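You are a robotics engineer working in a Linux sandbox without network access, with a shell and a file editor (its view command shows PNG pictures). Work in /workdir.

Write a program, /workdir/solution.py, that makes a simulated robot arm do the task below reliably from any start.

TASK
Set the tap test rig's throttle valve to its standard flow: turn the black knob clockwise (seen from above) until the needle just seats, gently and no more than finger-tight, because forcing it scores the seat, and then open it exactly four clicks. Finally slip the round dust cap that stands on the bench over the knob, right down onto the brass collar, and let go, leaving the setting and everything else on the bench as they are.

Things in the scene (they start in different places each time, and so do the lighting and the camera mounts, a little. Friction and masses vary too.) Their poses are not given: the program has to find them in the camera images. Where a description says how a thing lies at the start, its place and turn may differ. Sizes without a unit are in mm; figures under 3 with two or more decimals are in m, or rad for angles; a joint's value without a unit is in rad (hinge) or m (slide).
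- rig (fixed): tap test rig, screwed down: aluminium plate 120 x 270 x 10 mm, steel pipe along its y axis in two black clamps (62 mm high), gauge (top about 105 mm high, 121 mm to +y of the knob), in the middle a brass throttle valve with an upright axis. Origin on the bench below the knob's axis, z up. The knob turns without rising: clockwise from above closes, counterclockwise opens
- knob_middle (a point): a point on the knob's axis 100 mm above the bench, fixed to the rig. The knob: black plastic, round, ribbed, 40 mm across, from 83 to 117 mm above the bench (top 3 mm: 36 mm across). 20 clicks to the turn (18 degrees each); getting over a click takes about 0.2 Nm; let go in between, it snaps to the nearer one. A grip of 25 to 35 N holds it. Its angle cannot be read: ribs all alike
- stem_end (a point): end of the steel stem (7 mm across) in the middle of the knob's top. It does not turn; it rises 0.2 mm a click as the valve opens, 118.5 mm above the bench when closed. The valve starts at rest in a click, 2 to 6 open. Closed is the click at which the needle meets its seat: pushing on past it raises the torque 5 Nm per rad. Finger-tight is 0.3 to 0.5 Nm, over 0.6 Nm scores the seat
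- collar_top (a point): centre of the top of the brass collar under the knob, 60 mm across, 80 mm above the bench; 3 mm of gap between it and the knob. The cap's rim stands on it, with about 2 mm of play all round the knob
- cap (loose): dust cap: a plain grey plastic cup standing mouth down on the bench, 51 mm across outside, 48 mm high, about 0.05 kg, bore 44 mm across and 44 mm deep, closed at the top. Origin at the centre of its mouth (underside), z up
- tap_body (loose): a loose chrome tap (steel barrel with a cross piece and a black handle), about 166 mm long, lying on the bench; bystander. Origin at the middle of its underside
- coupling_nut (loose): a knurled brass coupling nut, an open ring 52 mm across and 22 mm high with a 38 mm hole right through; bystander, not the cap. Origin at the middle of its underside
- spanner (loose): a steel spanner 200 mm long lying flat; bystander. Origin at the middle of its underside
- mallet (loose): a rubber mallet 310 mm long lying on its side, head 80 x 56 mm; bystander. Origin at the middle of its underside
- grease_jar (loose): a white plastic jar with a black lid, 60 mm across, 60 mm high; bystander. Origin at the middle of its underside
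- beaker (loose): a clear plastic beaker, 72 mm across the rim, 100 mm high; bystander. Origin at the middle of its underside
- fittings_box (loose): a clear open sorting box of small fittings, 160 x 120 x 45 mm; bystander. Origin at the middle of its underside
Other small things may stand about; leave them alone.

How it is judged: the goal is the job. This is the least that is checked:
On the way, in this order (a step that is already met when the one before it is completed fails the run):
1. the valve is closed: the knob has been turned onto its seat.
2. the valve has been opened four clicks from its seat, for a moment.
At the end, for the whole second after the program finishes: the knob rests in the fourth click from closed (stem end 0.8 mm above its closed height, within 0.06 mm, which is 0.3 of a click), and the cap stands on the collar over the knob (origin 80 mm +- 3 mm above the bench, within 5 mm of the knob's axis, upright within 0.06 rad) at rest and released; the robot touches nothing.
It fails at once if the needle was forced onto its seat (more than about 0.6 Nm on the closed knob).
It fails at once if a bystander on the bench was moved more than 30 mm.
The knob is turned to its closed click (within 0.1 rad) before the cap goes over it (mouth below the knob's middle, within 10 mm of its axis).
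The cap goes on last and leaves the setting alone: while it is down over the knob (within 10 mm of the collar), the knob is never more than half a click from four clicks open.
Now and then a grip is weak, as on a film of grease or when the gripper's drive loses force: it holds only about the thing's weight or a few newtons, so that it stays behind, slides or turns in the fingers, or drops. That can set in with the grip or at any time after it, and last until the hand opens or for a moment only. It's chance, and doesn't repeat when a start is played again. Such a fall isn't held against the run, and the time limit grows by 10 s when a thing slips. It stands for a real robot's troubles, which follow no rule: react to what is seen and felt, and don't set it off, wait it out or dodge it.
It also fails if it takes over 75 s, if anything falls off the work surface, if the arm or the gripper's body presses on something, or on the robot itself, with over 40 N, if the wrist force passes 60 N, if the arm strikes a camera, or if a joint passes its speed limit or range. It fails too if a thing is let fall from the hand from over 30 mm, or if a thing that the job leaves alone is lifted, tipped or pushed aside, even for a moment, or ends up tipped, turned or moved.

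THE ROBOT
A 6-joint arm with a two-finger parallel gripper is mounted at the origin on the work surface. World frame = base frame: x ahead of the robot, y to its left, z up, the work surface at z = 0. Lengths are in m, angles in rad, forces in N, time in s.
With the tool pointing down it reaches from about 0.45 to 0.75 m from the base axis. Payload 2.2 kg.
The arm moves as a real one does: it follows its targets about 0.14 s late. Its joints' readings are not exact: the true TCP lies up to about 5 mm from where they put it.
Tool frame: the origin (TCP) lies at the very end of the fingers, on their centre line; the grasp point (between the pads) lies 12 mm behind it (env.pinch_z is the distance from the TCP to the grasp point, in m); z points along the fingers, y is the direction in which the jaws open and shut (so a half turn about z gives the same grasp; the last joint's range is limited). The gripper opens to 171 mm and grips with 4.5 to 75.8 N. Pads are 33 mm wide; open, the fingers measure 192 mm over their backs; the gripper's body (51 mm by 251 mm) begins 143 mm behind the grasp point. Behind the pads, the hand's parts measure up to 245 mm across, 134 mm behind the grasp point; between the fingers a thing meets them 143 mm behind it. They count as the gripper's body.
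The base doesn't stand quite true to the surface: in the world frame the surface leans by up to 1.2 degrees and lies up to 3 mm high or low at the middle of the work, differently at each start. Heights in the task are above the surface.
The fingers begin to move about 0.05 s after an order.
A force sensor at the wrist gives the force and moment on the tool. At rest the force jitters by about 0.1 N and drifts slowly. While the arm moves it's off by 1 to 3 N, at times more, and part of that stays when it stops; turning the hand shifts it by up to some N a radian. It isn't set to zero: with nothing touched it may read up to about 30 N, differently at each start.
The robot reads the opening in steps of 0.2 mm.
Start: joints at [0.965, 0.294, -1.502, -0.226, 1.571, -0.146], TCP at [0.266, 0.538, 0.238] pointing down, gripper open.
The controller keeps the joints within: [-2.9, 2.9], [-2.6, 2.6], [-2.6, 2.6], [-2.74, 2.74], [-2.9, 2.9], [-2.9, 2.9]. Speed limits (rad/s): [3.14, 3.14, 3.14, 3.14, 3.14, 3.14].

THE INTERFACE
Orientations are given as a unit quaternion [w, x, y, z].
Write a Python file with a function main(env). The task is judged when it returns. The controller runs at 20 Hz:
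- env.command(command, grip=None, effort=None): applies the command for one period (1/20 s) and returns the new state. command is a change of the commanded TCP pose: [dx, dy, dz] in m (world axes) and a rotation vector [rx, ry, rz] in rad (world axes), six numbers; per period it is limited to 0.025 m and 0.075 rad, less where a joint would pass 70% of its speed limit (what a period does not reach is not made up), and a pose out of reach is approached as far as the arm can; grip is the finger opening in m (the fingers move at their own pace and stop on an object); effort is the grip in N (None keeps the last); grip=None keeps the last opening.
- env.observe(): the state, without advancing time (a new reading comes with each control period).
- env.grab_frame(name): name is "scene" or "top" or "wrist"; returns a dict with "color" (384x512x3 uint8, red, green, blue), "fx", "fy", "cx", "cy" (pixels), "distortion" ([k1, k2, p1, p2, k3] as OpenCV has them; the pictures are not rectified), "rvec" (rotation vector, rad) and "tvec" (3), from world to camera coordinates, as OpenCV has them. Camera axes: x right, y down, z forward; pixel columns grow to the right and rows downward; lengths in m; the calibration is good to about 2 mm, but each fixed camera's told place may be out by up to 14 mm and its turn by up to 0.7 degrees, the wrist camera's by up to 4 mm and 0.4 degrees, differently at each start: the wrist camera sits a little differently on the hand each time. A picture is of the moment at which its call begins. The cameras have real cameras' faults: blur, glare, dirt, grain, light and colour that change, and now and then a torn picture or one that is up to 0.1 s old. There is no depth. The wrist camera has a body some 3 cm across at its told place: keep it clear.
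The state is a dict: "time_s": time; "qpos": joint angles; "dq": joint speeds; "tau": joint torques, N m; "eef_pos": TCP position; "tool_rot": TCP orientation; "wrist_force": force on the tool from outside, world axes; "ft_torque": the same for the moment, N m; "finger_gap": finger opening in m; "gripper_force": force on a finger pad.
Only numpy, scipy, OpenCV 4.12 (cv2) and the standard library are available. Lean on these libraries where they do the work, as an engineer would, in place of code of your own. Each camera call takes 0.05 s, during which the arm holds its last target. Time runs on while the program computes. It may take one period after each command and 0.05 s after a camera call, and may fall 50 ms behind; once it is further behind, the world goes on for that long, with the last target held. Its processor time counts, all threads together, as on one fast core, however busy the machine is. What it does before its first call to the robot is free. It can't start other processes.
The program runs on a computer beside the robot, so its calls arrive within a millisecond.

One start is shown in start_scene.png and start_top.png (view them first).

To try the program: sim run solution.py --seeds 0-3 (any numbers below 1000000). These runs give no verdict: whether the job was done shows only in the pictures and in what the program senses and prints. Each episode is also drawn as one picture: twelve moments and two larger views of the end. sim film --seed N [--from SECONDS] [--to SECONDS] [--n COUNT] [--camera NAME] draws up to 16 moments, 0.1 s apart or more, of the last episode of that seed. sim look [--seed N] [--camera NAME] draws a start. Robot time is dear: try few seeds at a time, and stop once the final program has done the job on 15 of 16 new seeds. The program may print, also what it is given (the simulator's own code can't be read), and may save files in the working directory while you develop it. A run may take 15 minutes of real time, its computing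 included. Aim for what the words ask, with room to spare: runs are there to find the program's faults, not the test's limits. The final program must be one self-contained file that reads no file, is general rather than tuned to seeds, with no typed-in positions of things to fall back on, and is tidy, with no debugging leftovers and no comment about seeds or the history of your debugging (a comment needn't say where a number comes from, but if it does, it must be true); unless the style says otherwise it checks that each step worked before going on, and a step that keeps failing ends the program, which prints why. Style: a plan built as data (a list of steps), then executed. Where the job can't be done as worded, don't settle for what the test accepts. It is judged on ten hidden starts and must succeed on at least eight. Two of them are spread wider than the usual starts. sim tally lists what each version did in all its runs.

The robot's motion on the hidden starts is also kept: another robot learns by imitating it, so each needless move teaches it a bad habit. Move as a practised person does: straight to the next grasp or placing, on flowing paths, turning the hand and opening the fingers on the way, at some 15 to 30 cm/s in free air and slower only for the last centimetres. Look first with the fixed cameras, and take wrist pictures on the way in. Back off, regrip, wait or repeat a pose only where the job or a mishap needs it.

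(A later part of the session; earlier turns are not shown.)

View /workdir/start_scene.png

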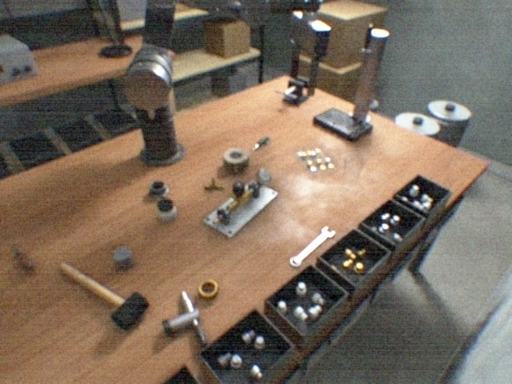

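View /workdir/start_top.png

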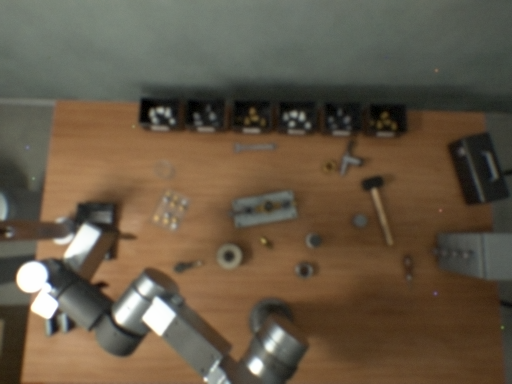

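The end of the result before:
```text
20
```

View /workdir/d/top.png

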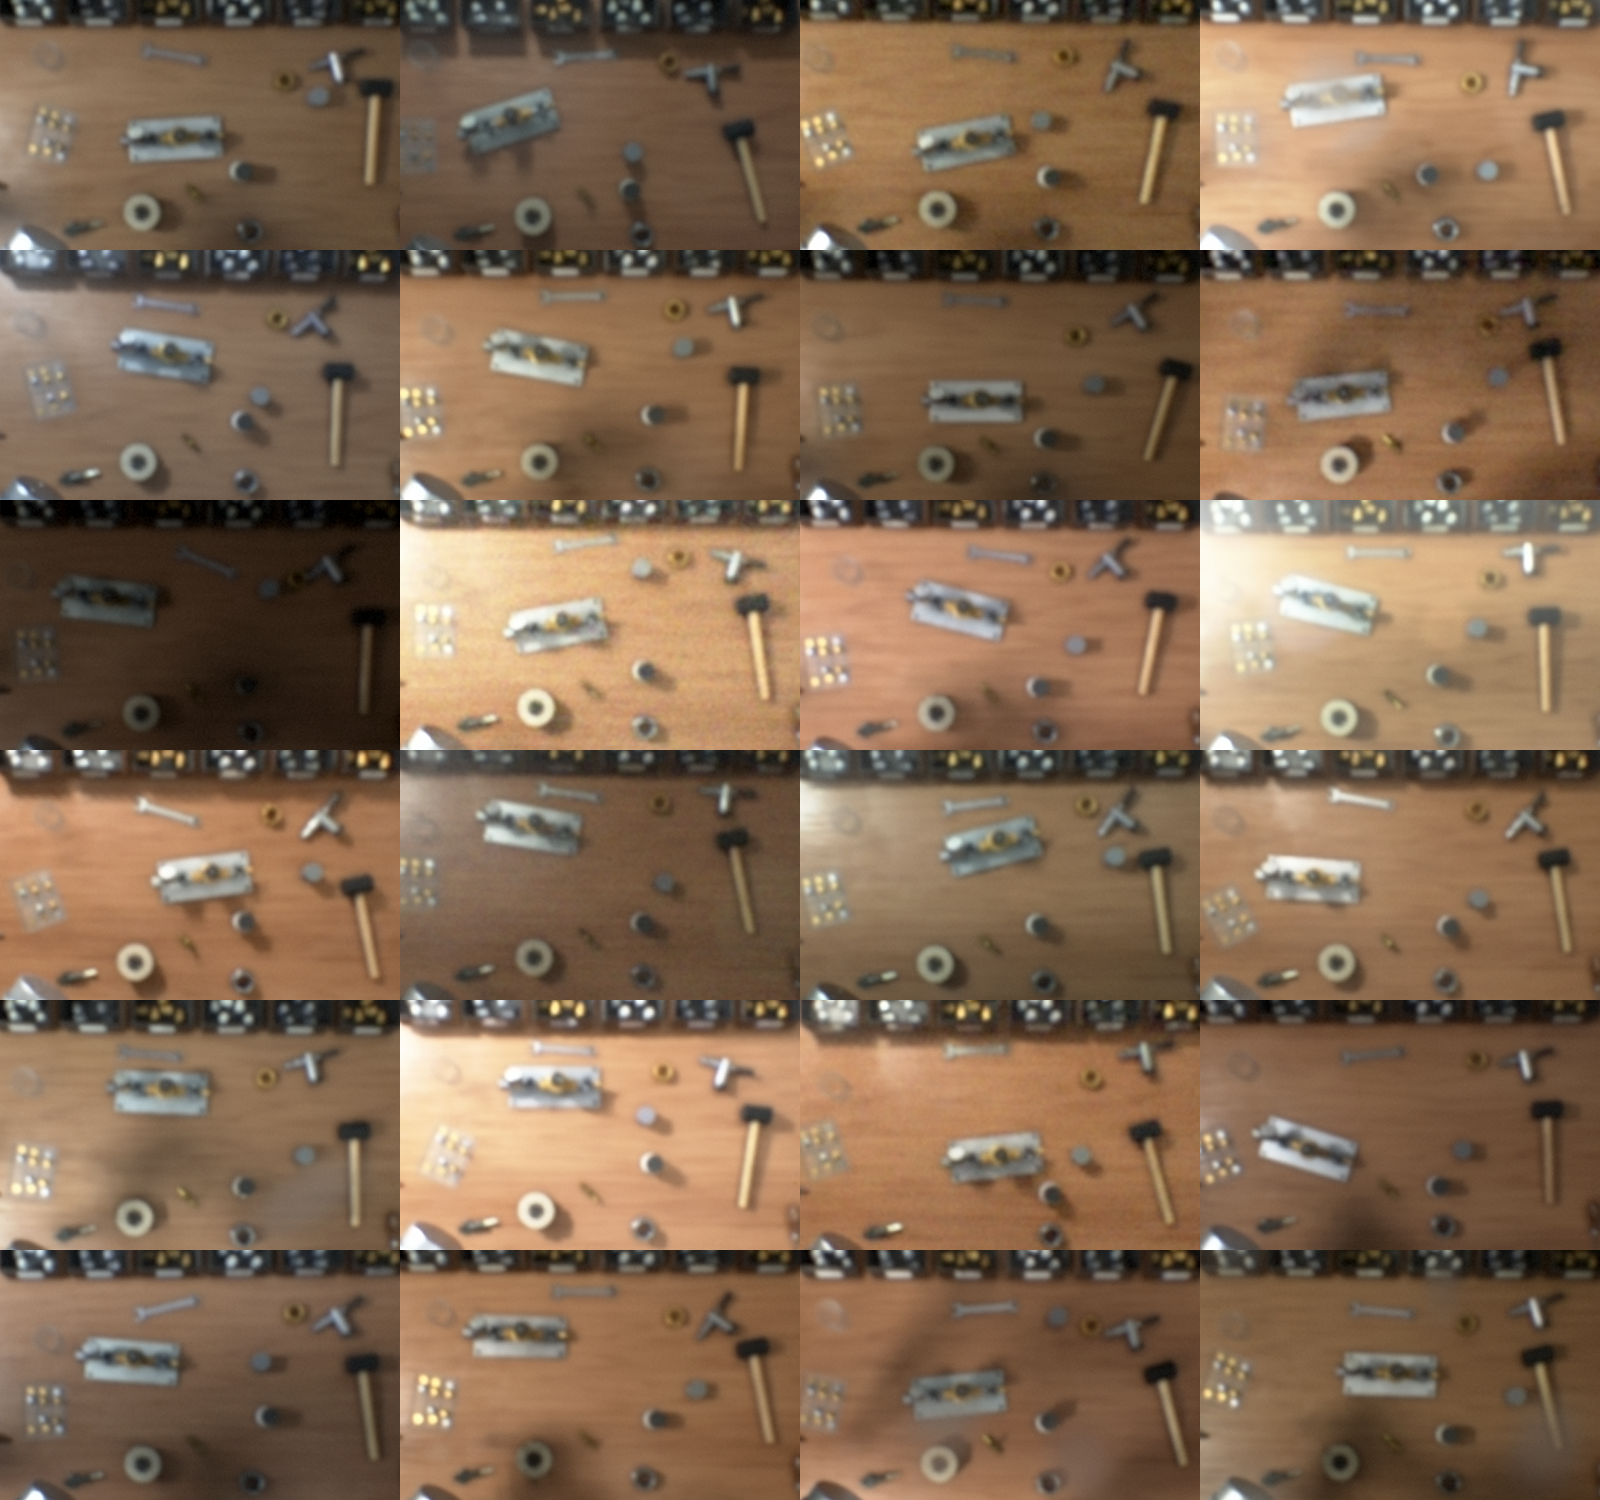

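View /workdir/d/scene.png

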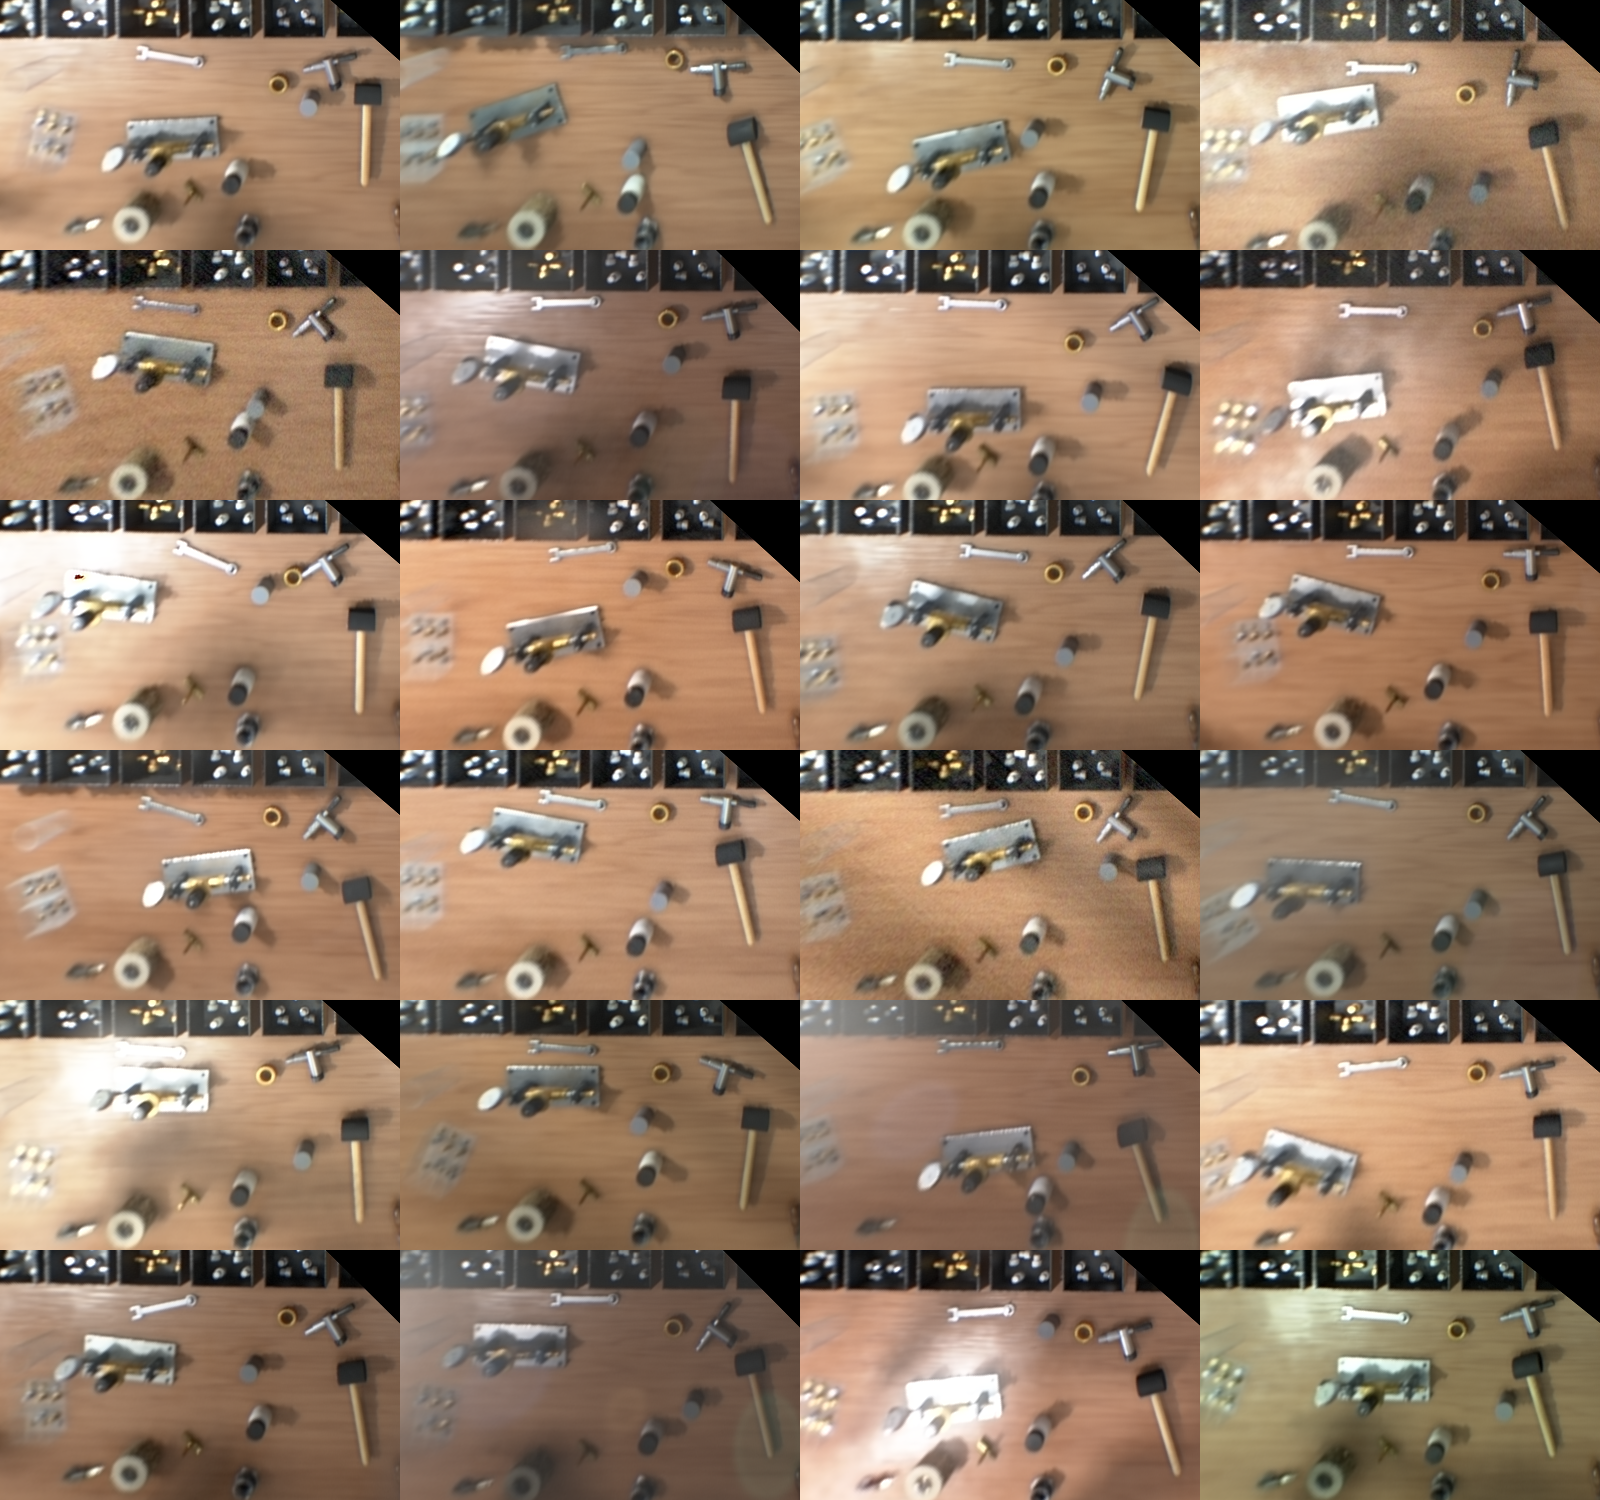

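```bash
cd /workdir; cat > fx.py <<'E'
import numpy as np, cv2
from scipy import ndimage
class View:
    def __init__(s,f):
        s.color=f['color']; s.K=np.array([[f['fx'],0,f['cx']],[0,f['fy'],f['cy']],[0,0,1.]])
        s.dist=np.asarray(f['distortion'],float); s.rvec=np.asarray(f['rvec'],float); s.t=np.asarray(f['tvec'],float)
        s.R=cv2.Rodrigues(s.rvec)[0]; s.C=-s.R.T@s.t
    def plan(s,corner,shape,res,z,img=None):
        H=np.column_stack([s.R[:,1]*res,s.R[:,0]*res,s.R@[corner[0],corner[1],z]+s.t])
        m1,m2=cv2.initUndistortRectifyMap(s.K,s.dist,np.linalg.inv(H),np.eye(3),shape[::-1],cv2.CV_32FC1)
        return cv2.remap(s.color if img is None else img,m1,m2,cv2.INTER_LINEAR,borderMode=cv2.BORDER_REPLICATE)
CORNER=np.array([0.2,-0.62]); RES=0.004; SHAPE=(170,310)
def feats(v,z):
    im=cv2.GaussianBlur(v.plan(CORNER,SHAPE,RES,z).astype('f4'),(0,0),0.7)
    L=np.log(im+4)
    def rel(a):
        q=np.clip(a*60+128,0,255).astype('u1')
        return a-(cv2.medianBlur(q,71).astype('f4')-128)/60
    return L,rel
if __name__=='__main__':
    import pickle,glob
    D=[pickle.load(open(f,'rb')) for f in sorted(glob.glob('d/start_*.pkl'))]
    for n in ['top','scene']:
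        ims=[]
        for d in D:
            f=dict(d[n][0]); f['color']=np.median([g['color'] for g in d[n]],0).astype('f4')
            L,rel=feats(View(f),0.048)
            c=L[...,2]-L[...,0]
            g=rel(c); wood=-(c-g)
            ims.append(np.clip(g/np.maximum(wood,0.15)*200+30,0,255).astype('u1')[::-1,::-1])
        cv2.imwrite(f'd/{n}.png',np.vstack([np.hstack(ims[i:i+4]) for i in range(0,24,4)]))
    a=cv2.imread('d/top.png');b=cv2.imread('d/scene.png');cv2.imwrite('d/both.png',np.hstack([a,b]))
E
python3 fx.py
```

View /workdir/d/both.png

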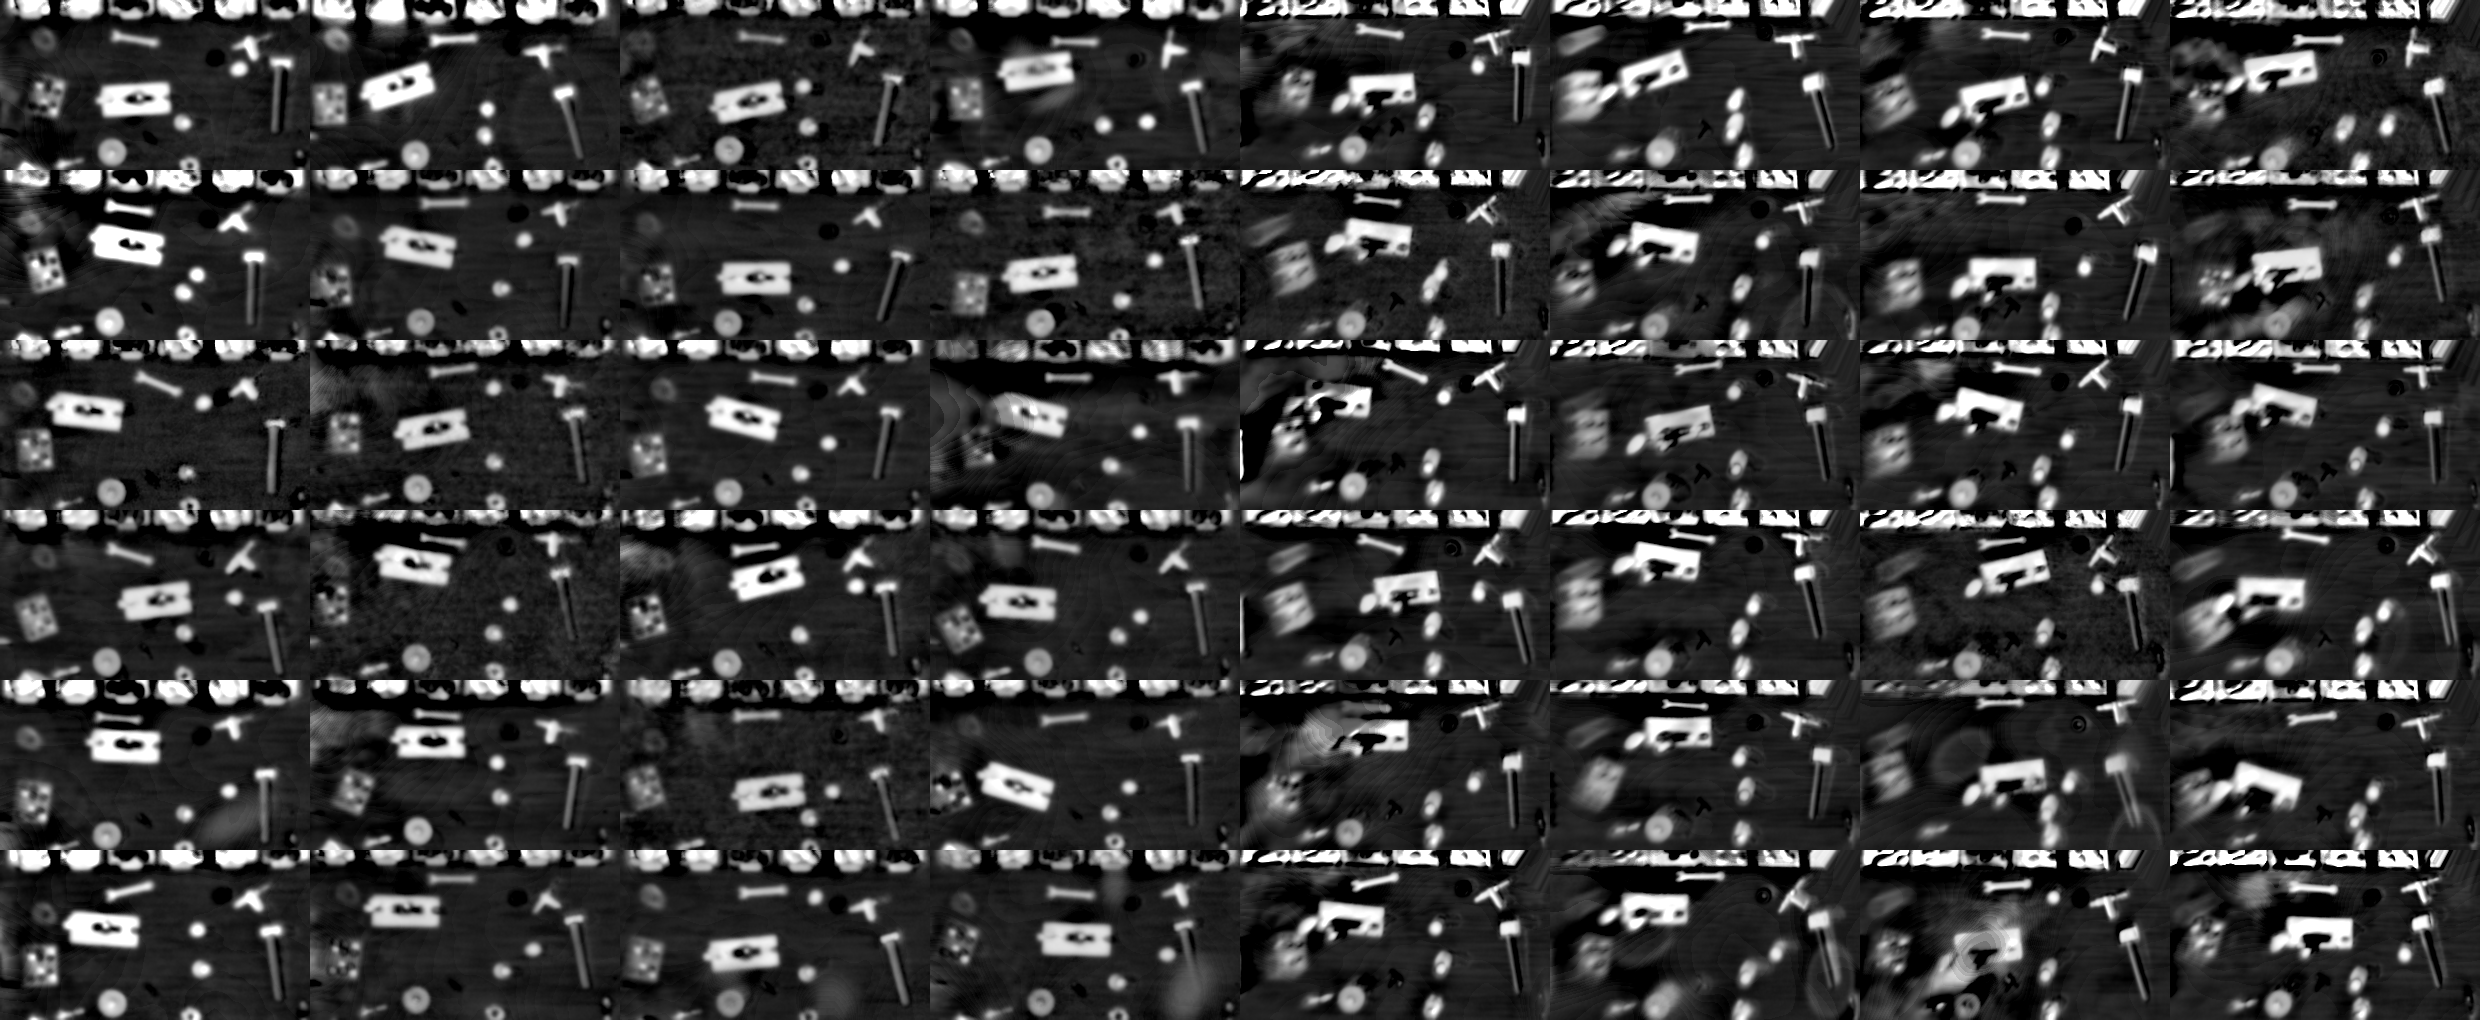

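```bash
cd /workdir; cat > fx2.py <<'E'
from fx import *
import time
def maps(v,z):
    im=cv2.GaussianBlur(v.plan(CORNER,SHAPE,RES,z).astype('f4'),(0,0),0.6)
    L=np.log(im+4)
    def bg(a,off,sc):
        q=np.clip((a-off)*sc,0,255).astype('u1')
        return cv2.medianBlur(q,71).astype('f4')/sc+off
    c=L[...,2]-L[...,0]; cb=bg(c,-1.5,120)
    grey=np.clip((c-cb)/np.maximum(-cb,0.25),-0.5,1.2)
    l=L.mean(2); return grey,l-bg(l,1,50)
def match(a,t):
    h=t.shape[0]//2
    return cv2.matchTemplate(cv2.copyMakeBorder(a,h,h,h,h,cv2.BORDER_CONSTANT,value=0),t.astype('f4'),cv2.TM_CCOEFF_NORMED)
def grid(r):
    n=int(r/RES); return np.mgrid[-n:n+1,-n:n+1]*RES
def soft(d,w=0.006): return np.clip(0.5-d/w,0,1)
def find_rig(vs):
    G=[maps(v,0.01)[0] for v in vs]; X,Y=grid(0.17); best=(-9,)
    for a in np.arange(-np.pi/2,np.pi/2,0.1):
        u=X*np.cos(a)+Y*np.sin(a); w=-X*np.sin(a)+Y*np.cos(a)
        d=np.maximum(abs(u)-0.06,abs(w)-0.135)
        t=soft(d)*(1-0.8*soft(np.hypot(u/0.025,w/0.07)-1,0.3))
        S=[match(g,t) for g in G]
        s=S[0]+cv2.dilate(S[1],np.ones((9,9)))
        i=np.unravel_index(s.argmax(),s.shape)
        if s[i]>best[0]: best=(s[i],CORNER+np.array(i)*RES,a,S[0][i])
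    return best
def find_cap(vs):
    X,Y=grid(0.044); r=np.hypot(X,Y); out=[]
    M=[maps(v,0.048) for v in vs]
    s=match(M[0][0],soft(r-0.0265,0.012))
    pk=np.argwhere((s==cv2.dilate(s,np.ones((9,9))))&(s>0.45))
    for i in pk:
        p=CORNER+i*RES; row=[]
        for k,(v,(g,l)) in enumerate(zip(vs,M)):
            sh=(p-v.C[:2])*(-0.048/(v.C[2]))
            tt=np.clip((X*sh[0]+Y*sh[1])/(sh@sh),0,1)*0
            X2,Y2=grid(0.056); mid=sh/2*-1
            # silhouette: top disc swept toward the camera
            d=-sh*-1
            tt=np.clip((X2*d[0]+Y2*d[1])/(d@d),0,1)
            t=soft(np.hypot(X2-tt*d[0],Y2-tt*d[1])-0.026,0.012)
            j=i.copy(); n=X2.shape[0]//2; sc=s[tuple(i)]
            if k:
                m=8; patch=cv2.getRectSubPix(g,(2*(n+m)+1,)*2,(float(i[1]),float(i[0])))
                S=cv2.matchTemplate(patch,t.astype('f4'),cv2.TM_CCOEFF_NORMED)
                o=np.unravel_index(S.argmax(),S.shape); j=i+np.array(o)-m; sc=S.max()
            P=lambda a:cv2.getRectSubPix(a,X.shape,(float(j[1]),float(j[0])))
            inn=r<0.019
            row+=[sc,P(g)[inn].mean(),P(l)[inn].mean(),P(l)[inn].std()]
        out.append((p,np.array(row),(j-i)*RES))
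    return out
if __name__=='__main__':
    import pickle,glob
    np.set_printoptions(precision=2,suppress=True,linewidth=150)
    D=[pickle.load(open(f,'rb')) for f in sorted(glob.glob('d/start_*.pkl'))]
    for k,d in enumerate(D):
        vs=[]
        for n in ['top','scene']:
            f=dict(d[n][0]); f['color']=np.median([g['color'] for g in d[n]],0).astype('f4'); vs.append(View(f))
        t=time.time(); b=find_rig(vs); t1=time.time(); c=find_cap(vs)
        print(k,np.round(b[0],2),b[1],round(b[2],2),np.round(b[3],2),round(t1-t,2),round(time.time()-t1,2))
        for p,r,o in sorted(c,key=lambda c:-c[1][0]-c[1][4])[:3]: print('    ',p,r,o*1000)
E
python3 fx2.py
```

```text
0 1.62 [0.48 0.08] 0.03 0.92 0.1 0.04
     [ 0.6  -0.34] [0.93 1.12 0.2  0.03 0.92 1.06 0.18 0.01] [4. 4.]
     [ 0.39 -0.11] [ 0.91  0.96 -0.12  0.27  0.94  0.87 -0.48  0.05] [0. 0.]
     [0.22 0.36] [ 0.83  0.77 -0.33  0.08  0.76  0.24 -0.04  0.08] [ 28. -16.]
1 1.73 [0.54 0.26] 0.33 0.89 0.09 0.03
     [ 0.34 -0.08] [ 0.92  1.01 -0.33  0.17  0.91  0.99 -0.46  0.06] [ 12. -20.]
     [ 0.44 -0.09] [0.96 1.15 0.11 0.03 0.82 1.17 0.11 0.01] [ 24. -24.]
     [ 0.22 -0.12] [ 0.84  0.75 -0.21  0.3   0.88  1.03 -0.33  0.26] [  4. -32.]
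2 1.63 [0.47 0.1 ] 0.23 0.9 0.09 0.04
     [ 0.37 -0.13] [ 0.88  0.8   0.    0.38  0.93  0.93 -0.6   0.1 ] [-16.   0.]
     [ 0.53 -0.12] [0.94 0.88 0.09 0.03 0.85 1.05 0.06 0.02] [-16.   8.]
     [0.23 0.38] [ 0.83  0.56 -0.46  0.14  0.79  0.31 -0.07  0.12] [-4. -8.]
3 1.49 [0.59 0.2 ] 0.13 0.83 0.09 0.03
     [ 0.39 -0.25] [0.95 1.11 0.24 0.02 0.95 1.03 0.12 0.02] [-32.   8.]
     [ 0.38 -0.08] [ 0.93  0.98 -0.25  0.12  0.94  0.96 -0.48  0.04] [-32.   8.]
     [0.22 0.38] [ 0.84  0.67 -0.34  0.08  0.72  0.35 -0.07  0.05] [-28.   8.]
4 1.48 [0.58 0.11] -0.17 0.82 0.09 0.03
     [ 0.39 -0.12] [ 0.9   1.14 -0.18  0.28  0.92  0.85 -0.49  0.04] [ -8. -16.]
     [ 0.46 -0.17] [0.95 1.19 0.12 0.02 0.67 0.83 0.19 0.25] [-32.  12.]
     [ 0.22 -0.13] [ 0.79  0.91 -0.28  0.32  0.78  0.81 -0.59  0.37] [ -8. -28.]
5 1.57 [0.58 0.18] -0.17 0.91 0.09 0.03
     [ 0.6  -0.24] [0.95 0.91 0.11 0.01 0.92 0.98 0.1  0.01] [-16.  12.]
     [ 0.4  -0.15] [ 0.9   0.77 -0.2   0.27  0.94  0.86 -0.37  0.02] [-20.  12.]
     [0.22 0.37] [ 0.81  0.52 -0.31  0.08  0.8   0.24 -0.08  0.07] [-4. 16.]
6 1.58 [0.45 0.08] 0.03 0.9 0.09 0.03
     [ 0.49 -0.27] [ 0.95  0.9  -0.02  0.03  0.91  0.97  0.01  0.02] [-20.  -8.]
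     [ 0.34 -0.12] [ 0.92  0.76 -0.2   0.31  0.88  0.92 -0.53  0.07] [-24.  -8.]
     [0.22 0.38] [ 0.78  0.46 -0.45  0.09  0.73  0.3  -0.05  0.04] [-20.  -4.]
7 1.63 [0.47 0.17] 0.13 0.9 0.09 0.03
     [ 0.52 -0.28] [0.94 0.98 0.1  0.02 0.92 0.84 0.02 0.02] [-4.  4.]
     [ 0.35 -0.15] [ 0.89  0.89 -0.06  0.22  0.94  0.81 -0.46  0.02] [-4.  0.]
     [ 0.59 -0.42] [ 0.79  0.83 -1.18  0.28  0.79  0.83 -0.69  0.21] [8. 0.]
8 1.45 [0.6  0.27] -0.07 0.89 0.09 0.03
     [ 0.35 -0.13] [ 0.91  0.73 -0.5   0.22  0.92  0.98 -0.65  0.05] [20. -8.]
     [ 0.62 -0.2 ] [0.93 1.02 0.26 0.03 0.9  1.07 0.19 0.03] [16.  4.]
     [0.22 0.37] [ 0.84  0.57 -0.5   0.09  0.7   0.08  0.01  0.02] [ 32. -20.]
9 1.64 [0.52 0.13] 0.23 0.9 0.09 0.04
     [ 0.68 -0.12] [0.95 0.87 0.15 0.03 0.9  0.8  0.16 0.02] [-24.   4.]
     [ 0.39 -0.12] [ 0.91  0.79 -0.32  0.23  0.91  0.72 -0.66  0.12] [-24.  -4.]
     [0.24 0.38] [ 0.81  0.57 -0.3   0.1   0.79  0.21 -0.15  0.11] [-12.  -8.]
10 1.57 [0.57 0.12] -0.27 0.9 0.09 0.03
     [ 0.46 -0.22] [0.96 0.97 0.1  0.02 0.9  0.9  0.1  0.02] [-4. 12.]
     [ 0.34 -0.1 ] [ 0.92  0.88 -0.16  0.22  0.9   0.89 -0.46  0.09] [-4. 12.]
     [0.22 0.38] [ 0.83  0.61 -0.41  0.08  0.78  0.25 -0.14  0.11] [12. 12.]
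11 1.41 [0.58 0.21] -0.27 0.74 0.09 0.03
     [ 0.51 -0.22] [0.95 0.96 0.05 0.02 0.92 0.87 0.06 0.01] [ 4. -8.]
     [ 0.37 -0.11] [ 0.89  0.86 -0.21  0.1   0.92  0.75 -0.69  0.08] [  8. -12.]
     [0.4  0.38] [0.75 0.49 0.07 0.03 0.75 0.31 0.07 0.02] [ 4. 32.]
12 1.55 [ 0.52 -0.01] 0.13 0.87 0.09 0.03
     [ 0.53 -0.32] [0.94 0.93 0.12 0.03 0.95 1.05 0.17 0.01] [  8. -16.]
     [ 0.39 -0.12] [ 0.9   0.82 -0.26  0.26  0.95  0.92 -0.4   0.03] [  8. -20.]
     [ 0.22 -0.12] [ 0.75  0.54 -0.29  0.41  0.93  0.86 -0.43  0.25] [ 12. -32.]
13 1.49 [0.66 0.2 ] -0.17 0.82 0.09 0.04
     [ 0.38 -0.12] [ 0.9   0.8  -0.27  0.2   0.94  0.92 -0.63  0.05] [-20. -12.]
     [ 0.5  -0.18] [0.96 0.9  0.07 0.02 0.86 1.08 0.1  0.01] [-16.  -8.]
     [ 0.23 -0.13] [ 0.73  0.63 -0.37  0.11  0.85  0.96 -0.71  0.32] [ -4. -16.]
14 1.56 [0.61 0.02] 0.23 0.84 0.09 0.03
     [ 0.57 -0.33] [0.93 1.08 0.17 0.03 0.91 0.94 0.12 0.03] [-8.  0.]
     [ 0.38 -0.1 ] [ 0.89  0.9  -0.23  0.29  0.92  0.82 -0.43  0.04] [-8. -8.]
     [0.82 0.1 ] [ 0.85  0.84 -0.11  0.14  0.74  0.81 -0.81  0.34] [ 4. -8.]
15 1.6 [0.51 0.26] -0.07 0.91 0.09 0.03
     [ 0.37 -0.14] [ 0.92  0.78 -0.27  0.19  0.94  1.   -0.47  0.02] [ 0. -8.]
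     [ 0.45 -0.22] [0.96 0.9  0.06 0.02 0.87 1.15 0.07 0.01] [  8. -12.]
     [ 0.22 -0.13] [ 0.76  0.5  -0.36  0.22  0.92  1.05 -0.38  0.21] [  8. -20.]
16 1.48 [0.62 0.12] 0.03 0.85 0.09 0.03
     [ 0.43 -0.3 ] [0.96 1.06 0.09 0.01 0.92 0.92 0.17 0.02] [ 20. -16.]
     [ 0.34 -0.12] [ 0.91  0.9  -0.38  0.16  0.94  0.83 -0.53  0.04] [ 16. -16.]
     [ 0.22 -0.12] [ 0.71  0.64 -0.27  0.18  0.87  0.78 -0.64  0.29] [ 12. -24.]
17 1.57 [0.64 0.14] 0.03 0.84 0.09 0.03
     [ 0.55 -0.13] [0.96 0.99 0.12 0.02 0.92 0.91 0.13 0.01] [4. 0.]
     [ 0.41 -0.14] [ 0.91  0.83 -0.23  0.29  0.91  0.71 -0.55  0.07] [ 12. -12.]
     [ 0.22 -0.12] [ 0.74  0.52 -0.47  0.17  0.91  0.77 -0.62  0.29] [ 16. -16.]
18 1.47 [0.43 0.02] 0.13 0.9 0.09 0.04
     [ 0.43 -0.23] [0.95 0.86 0.1  0.02 0.93 0.96 0.1  0.01] [20. 16.]
     [ 0.33 -0.14] [ 0.89  0.76 -0.14  0.34  0.8   0.85 -0.3   0.11] [20.  8.]
     [ 0.22 -0.14] [ 0.74  0.46 -0.29  0.35  0.92  0.85 -0.32  0.14] [12.  4.]
19 1.59 [0.45 0.27] -0.27 0.91 0.09 0.03
     [ 0.45 -0.18] [ 0.97  0.91 -0.02  0.02  0.81  0.97 -0.02  0.01] [-28. -12.]
     [ 0.34 -0.1 ] [ 0.93  0.84 -0.34  0.22  0.82  0.84 -0.69  0.11] [-28. -16.]
     [0.23 0.38] [ 0.83  0.58 -0.38  0.09  0.76  0.19 -0.07  0.09] [-20. -12.]
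20 1.5 [0.56 0.2 ] -0.07 0.85 0.09 0.03
     [ 0.56 -0.17] [0.95 1.16 0.09 0.03 0.86 0.79 0.05 0.03] [-4. 16.]
     [ 0.4  -0.19] [ 0.88  1.08 -0.16  0.26  0.92  0.87 -0.67  0.06] [4. 4.]
     [0.7  0.17] [0.78 0.94 0.13 0.06 0.84 0.82 0.4  0.18] [ 32. -20.]
21 1.6 [0.64 0.24] 0.03 0.86 0.09 0.04
     [ 0.48 -0.28] [0.95 0.83 0.02 0.02 0.91 0.89 0.02 0.02] [-28.  -8.]
     [ 0.39 -0.15] [ 0.9   0.76 -0.25  0.3   0.93  0.86 -0.41  0.01] [-32. -12.]
     [0.23 0.4 ] [ 0.85  0.45 -0.51  0.12  0.82  0.27 -0.09  0.09] [ -8. -20.]
22 1.31 [0.47 0.12] 0.03 0.9 0.09 0.03
     [ 0.38 -0.13] [ 0.91  0.78 -0.2   0.25  0.95  0.87 -0.47  0.06] [-12.   4.]
     [ 0.69 -0.16] [ 0.96  0.9   0.03  0.02  0.82  0.71 -0.02  0.02] [-16.  16.]
     [0.71 0.12] [0.78 0.75 0.1  0.07 0.71 0.62 0.2  0.19] [12. -8.]
23 1.6 [0.52 0.03] 0.03 0.89 0.09 0.03
     [ 0.46 -0.33] [0.94 0.82 0.15 0.02 0.88 0.88 0.16 0.02] [-16.  16.]
     [ 0.35 -0.13] [ 0.89  0.74 -0.11  0.29  0.91  0.92 -0.39  0.05] [-12.   8.]
     [0.22 0.37] [ 0.86  0.59 -0.24  0.06  0.76  0.26 -0.16  0.11] [16. -4.]
```

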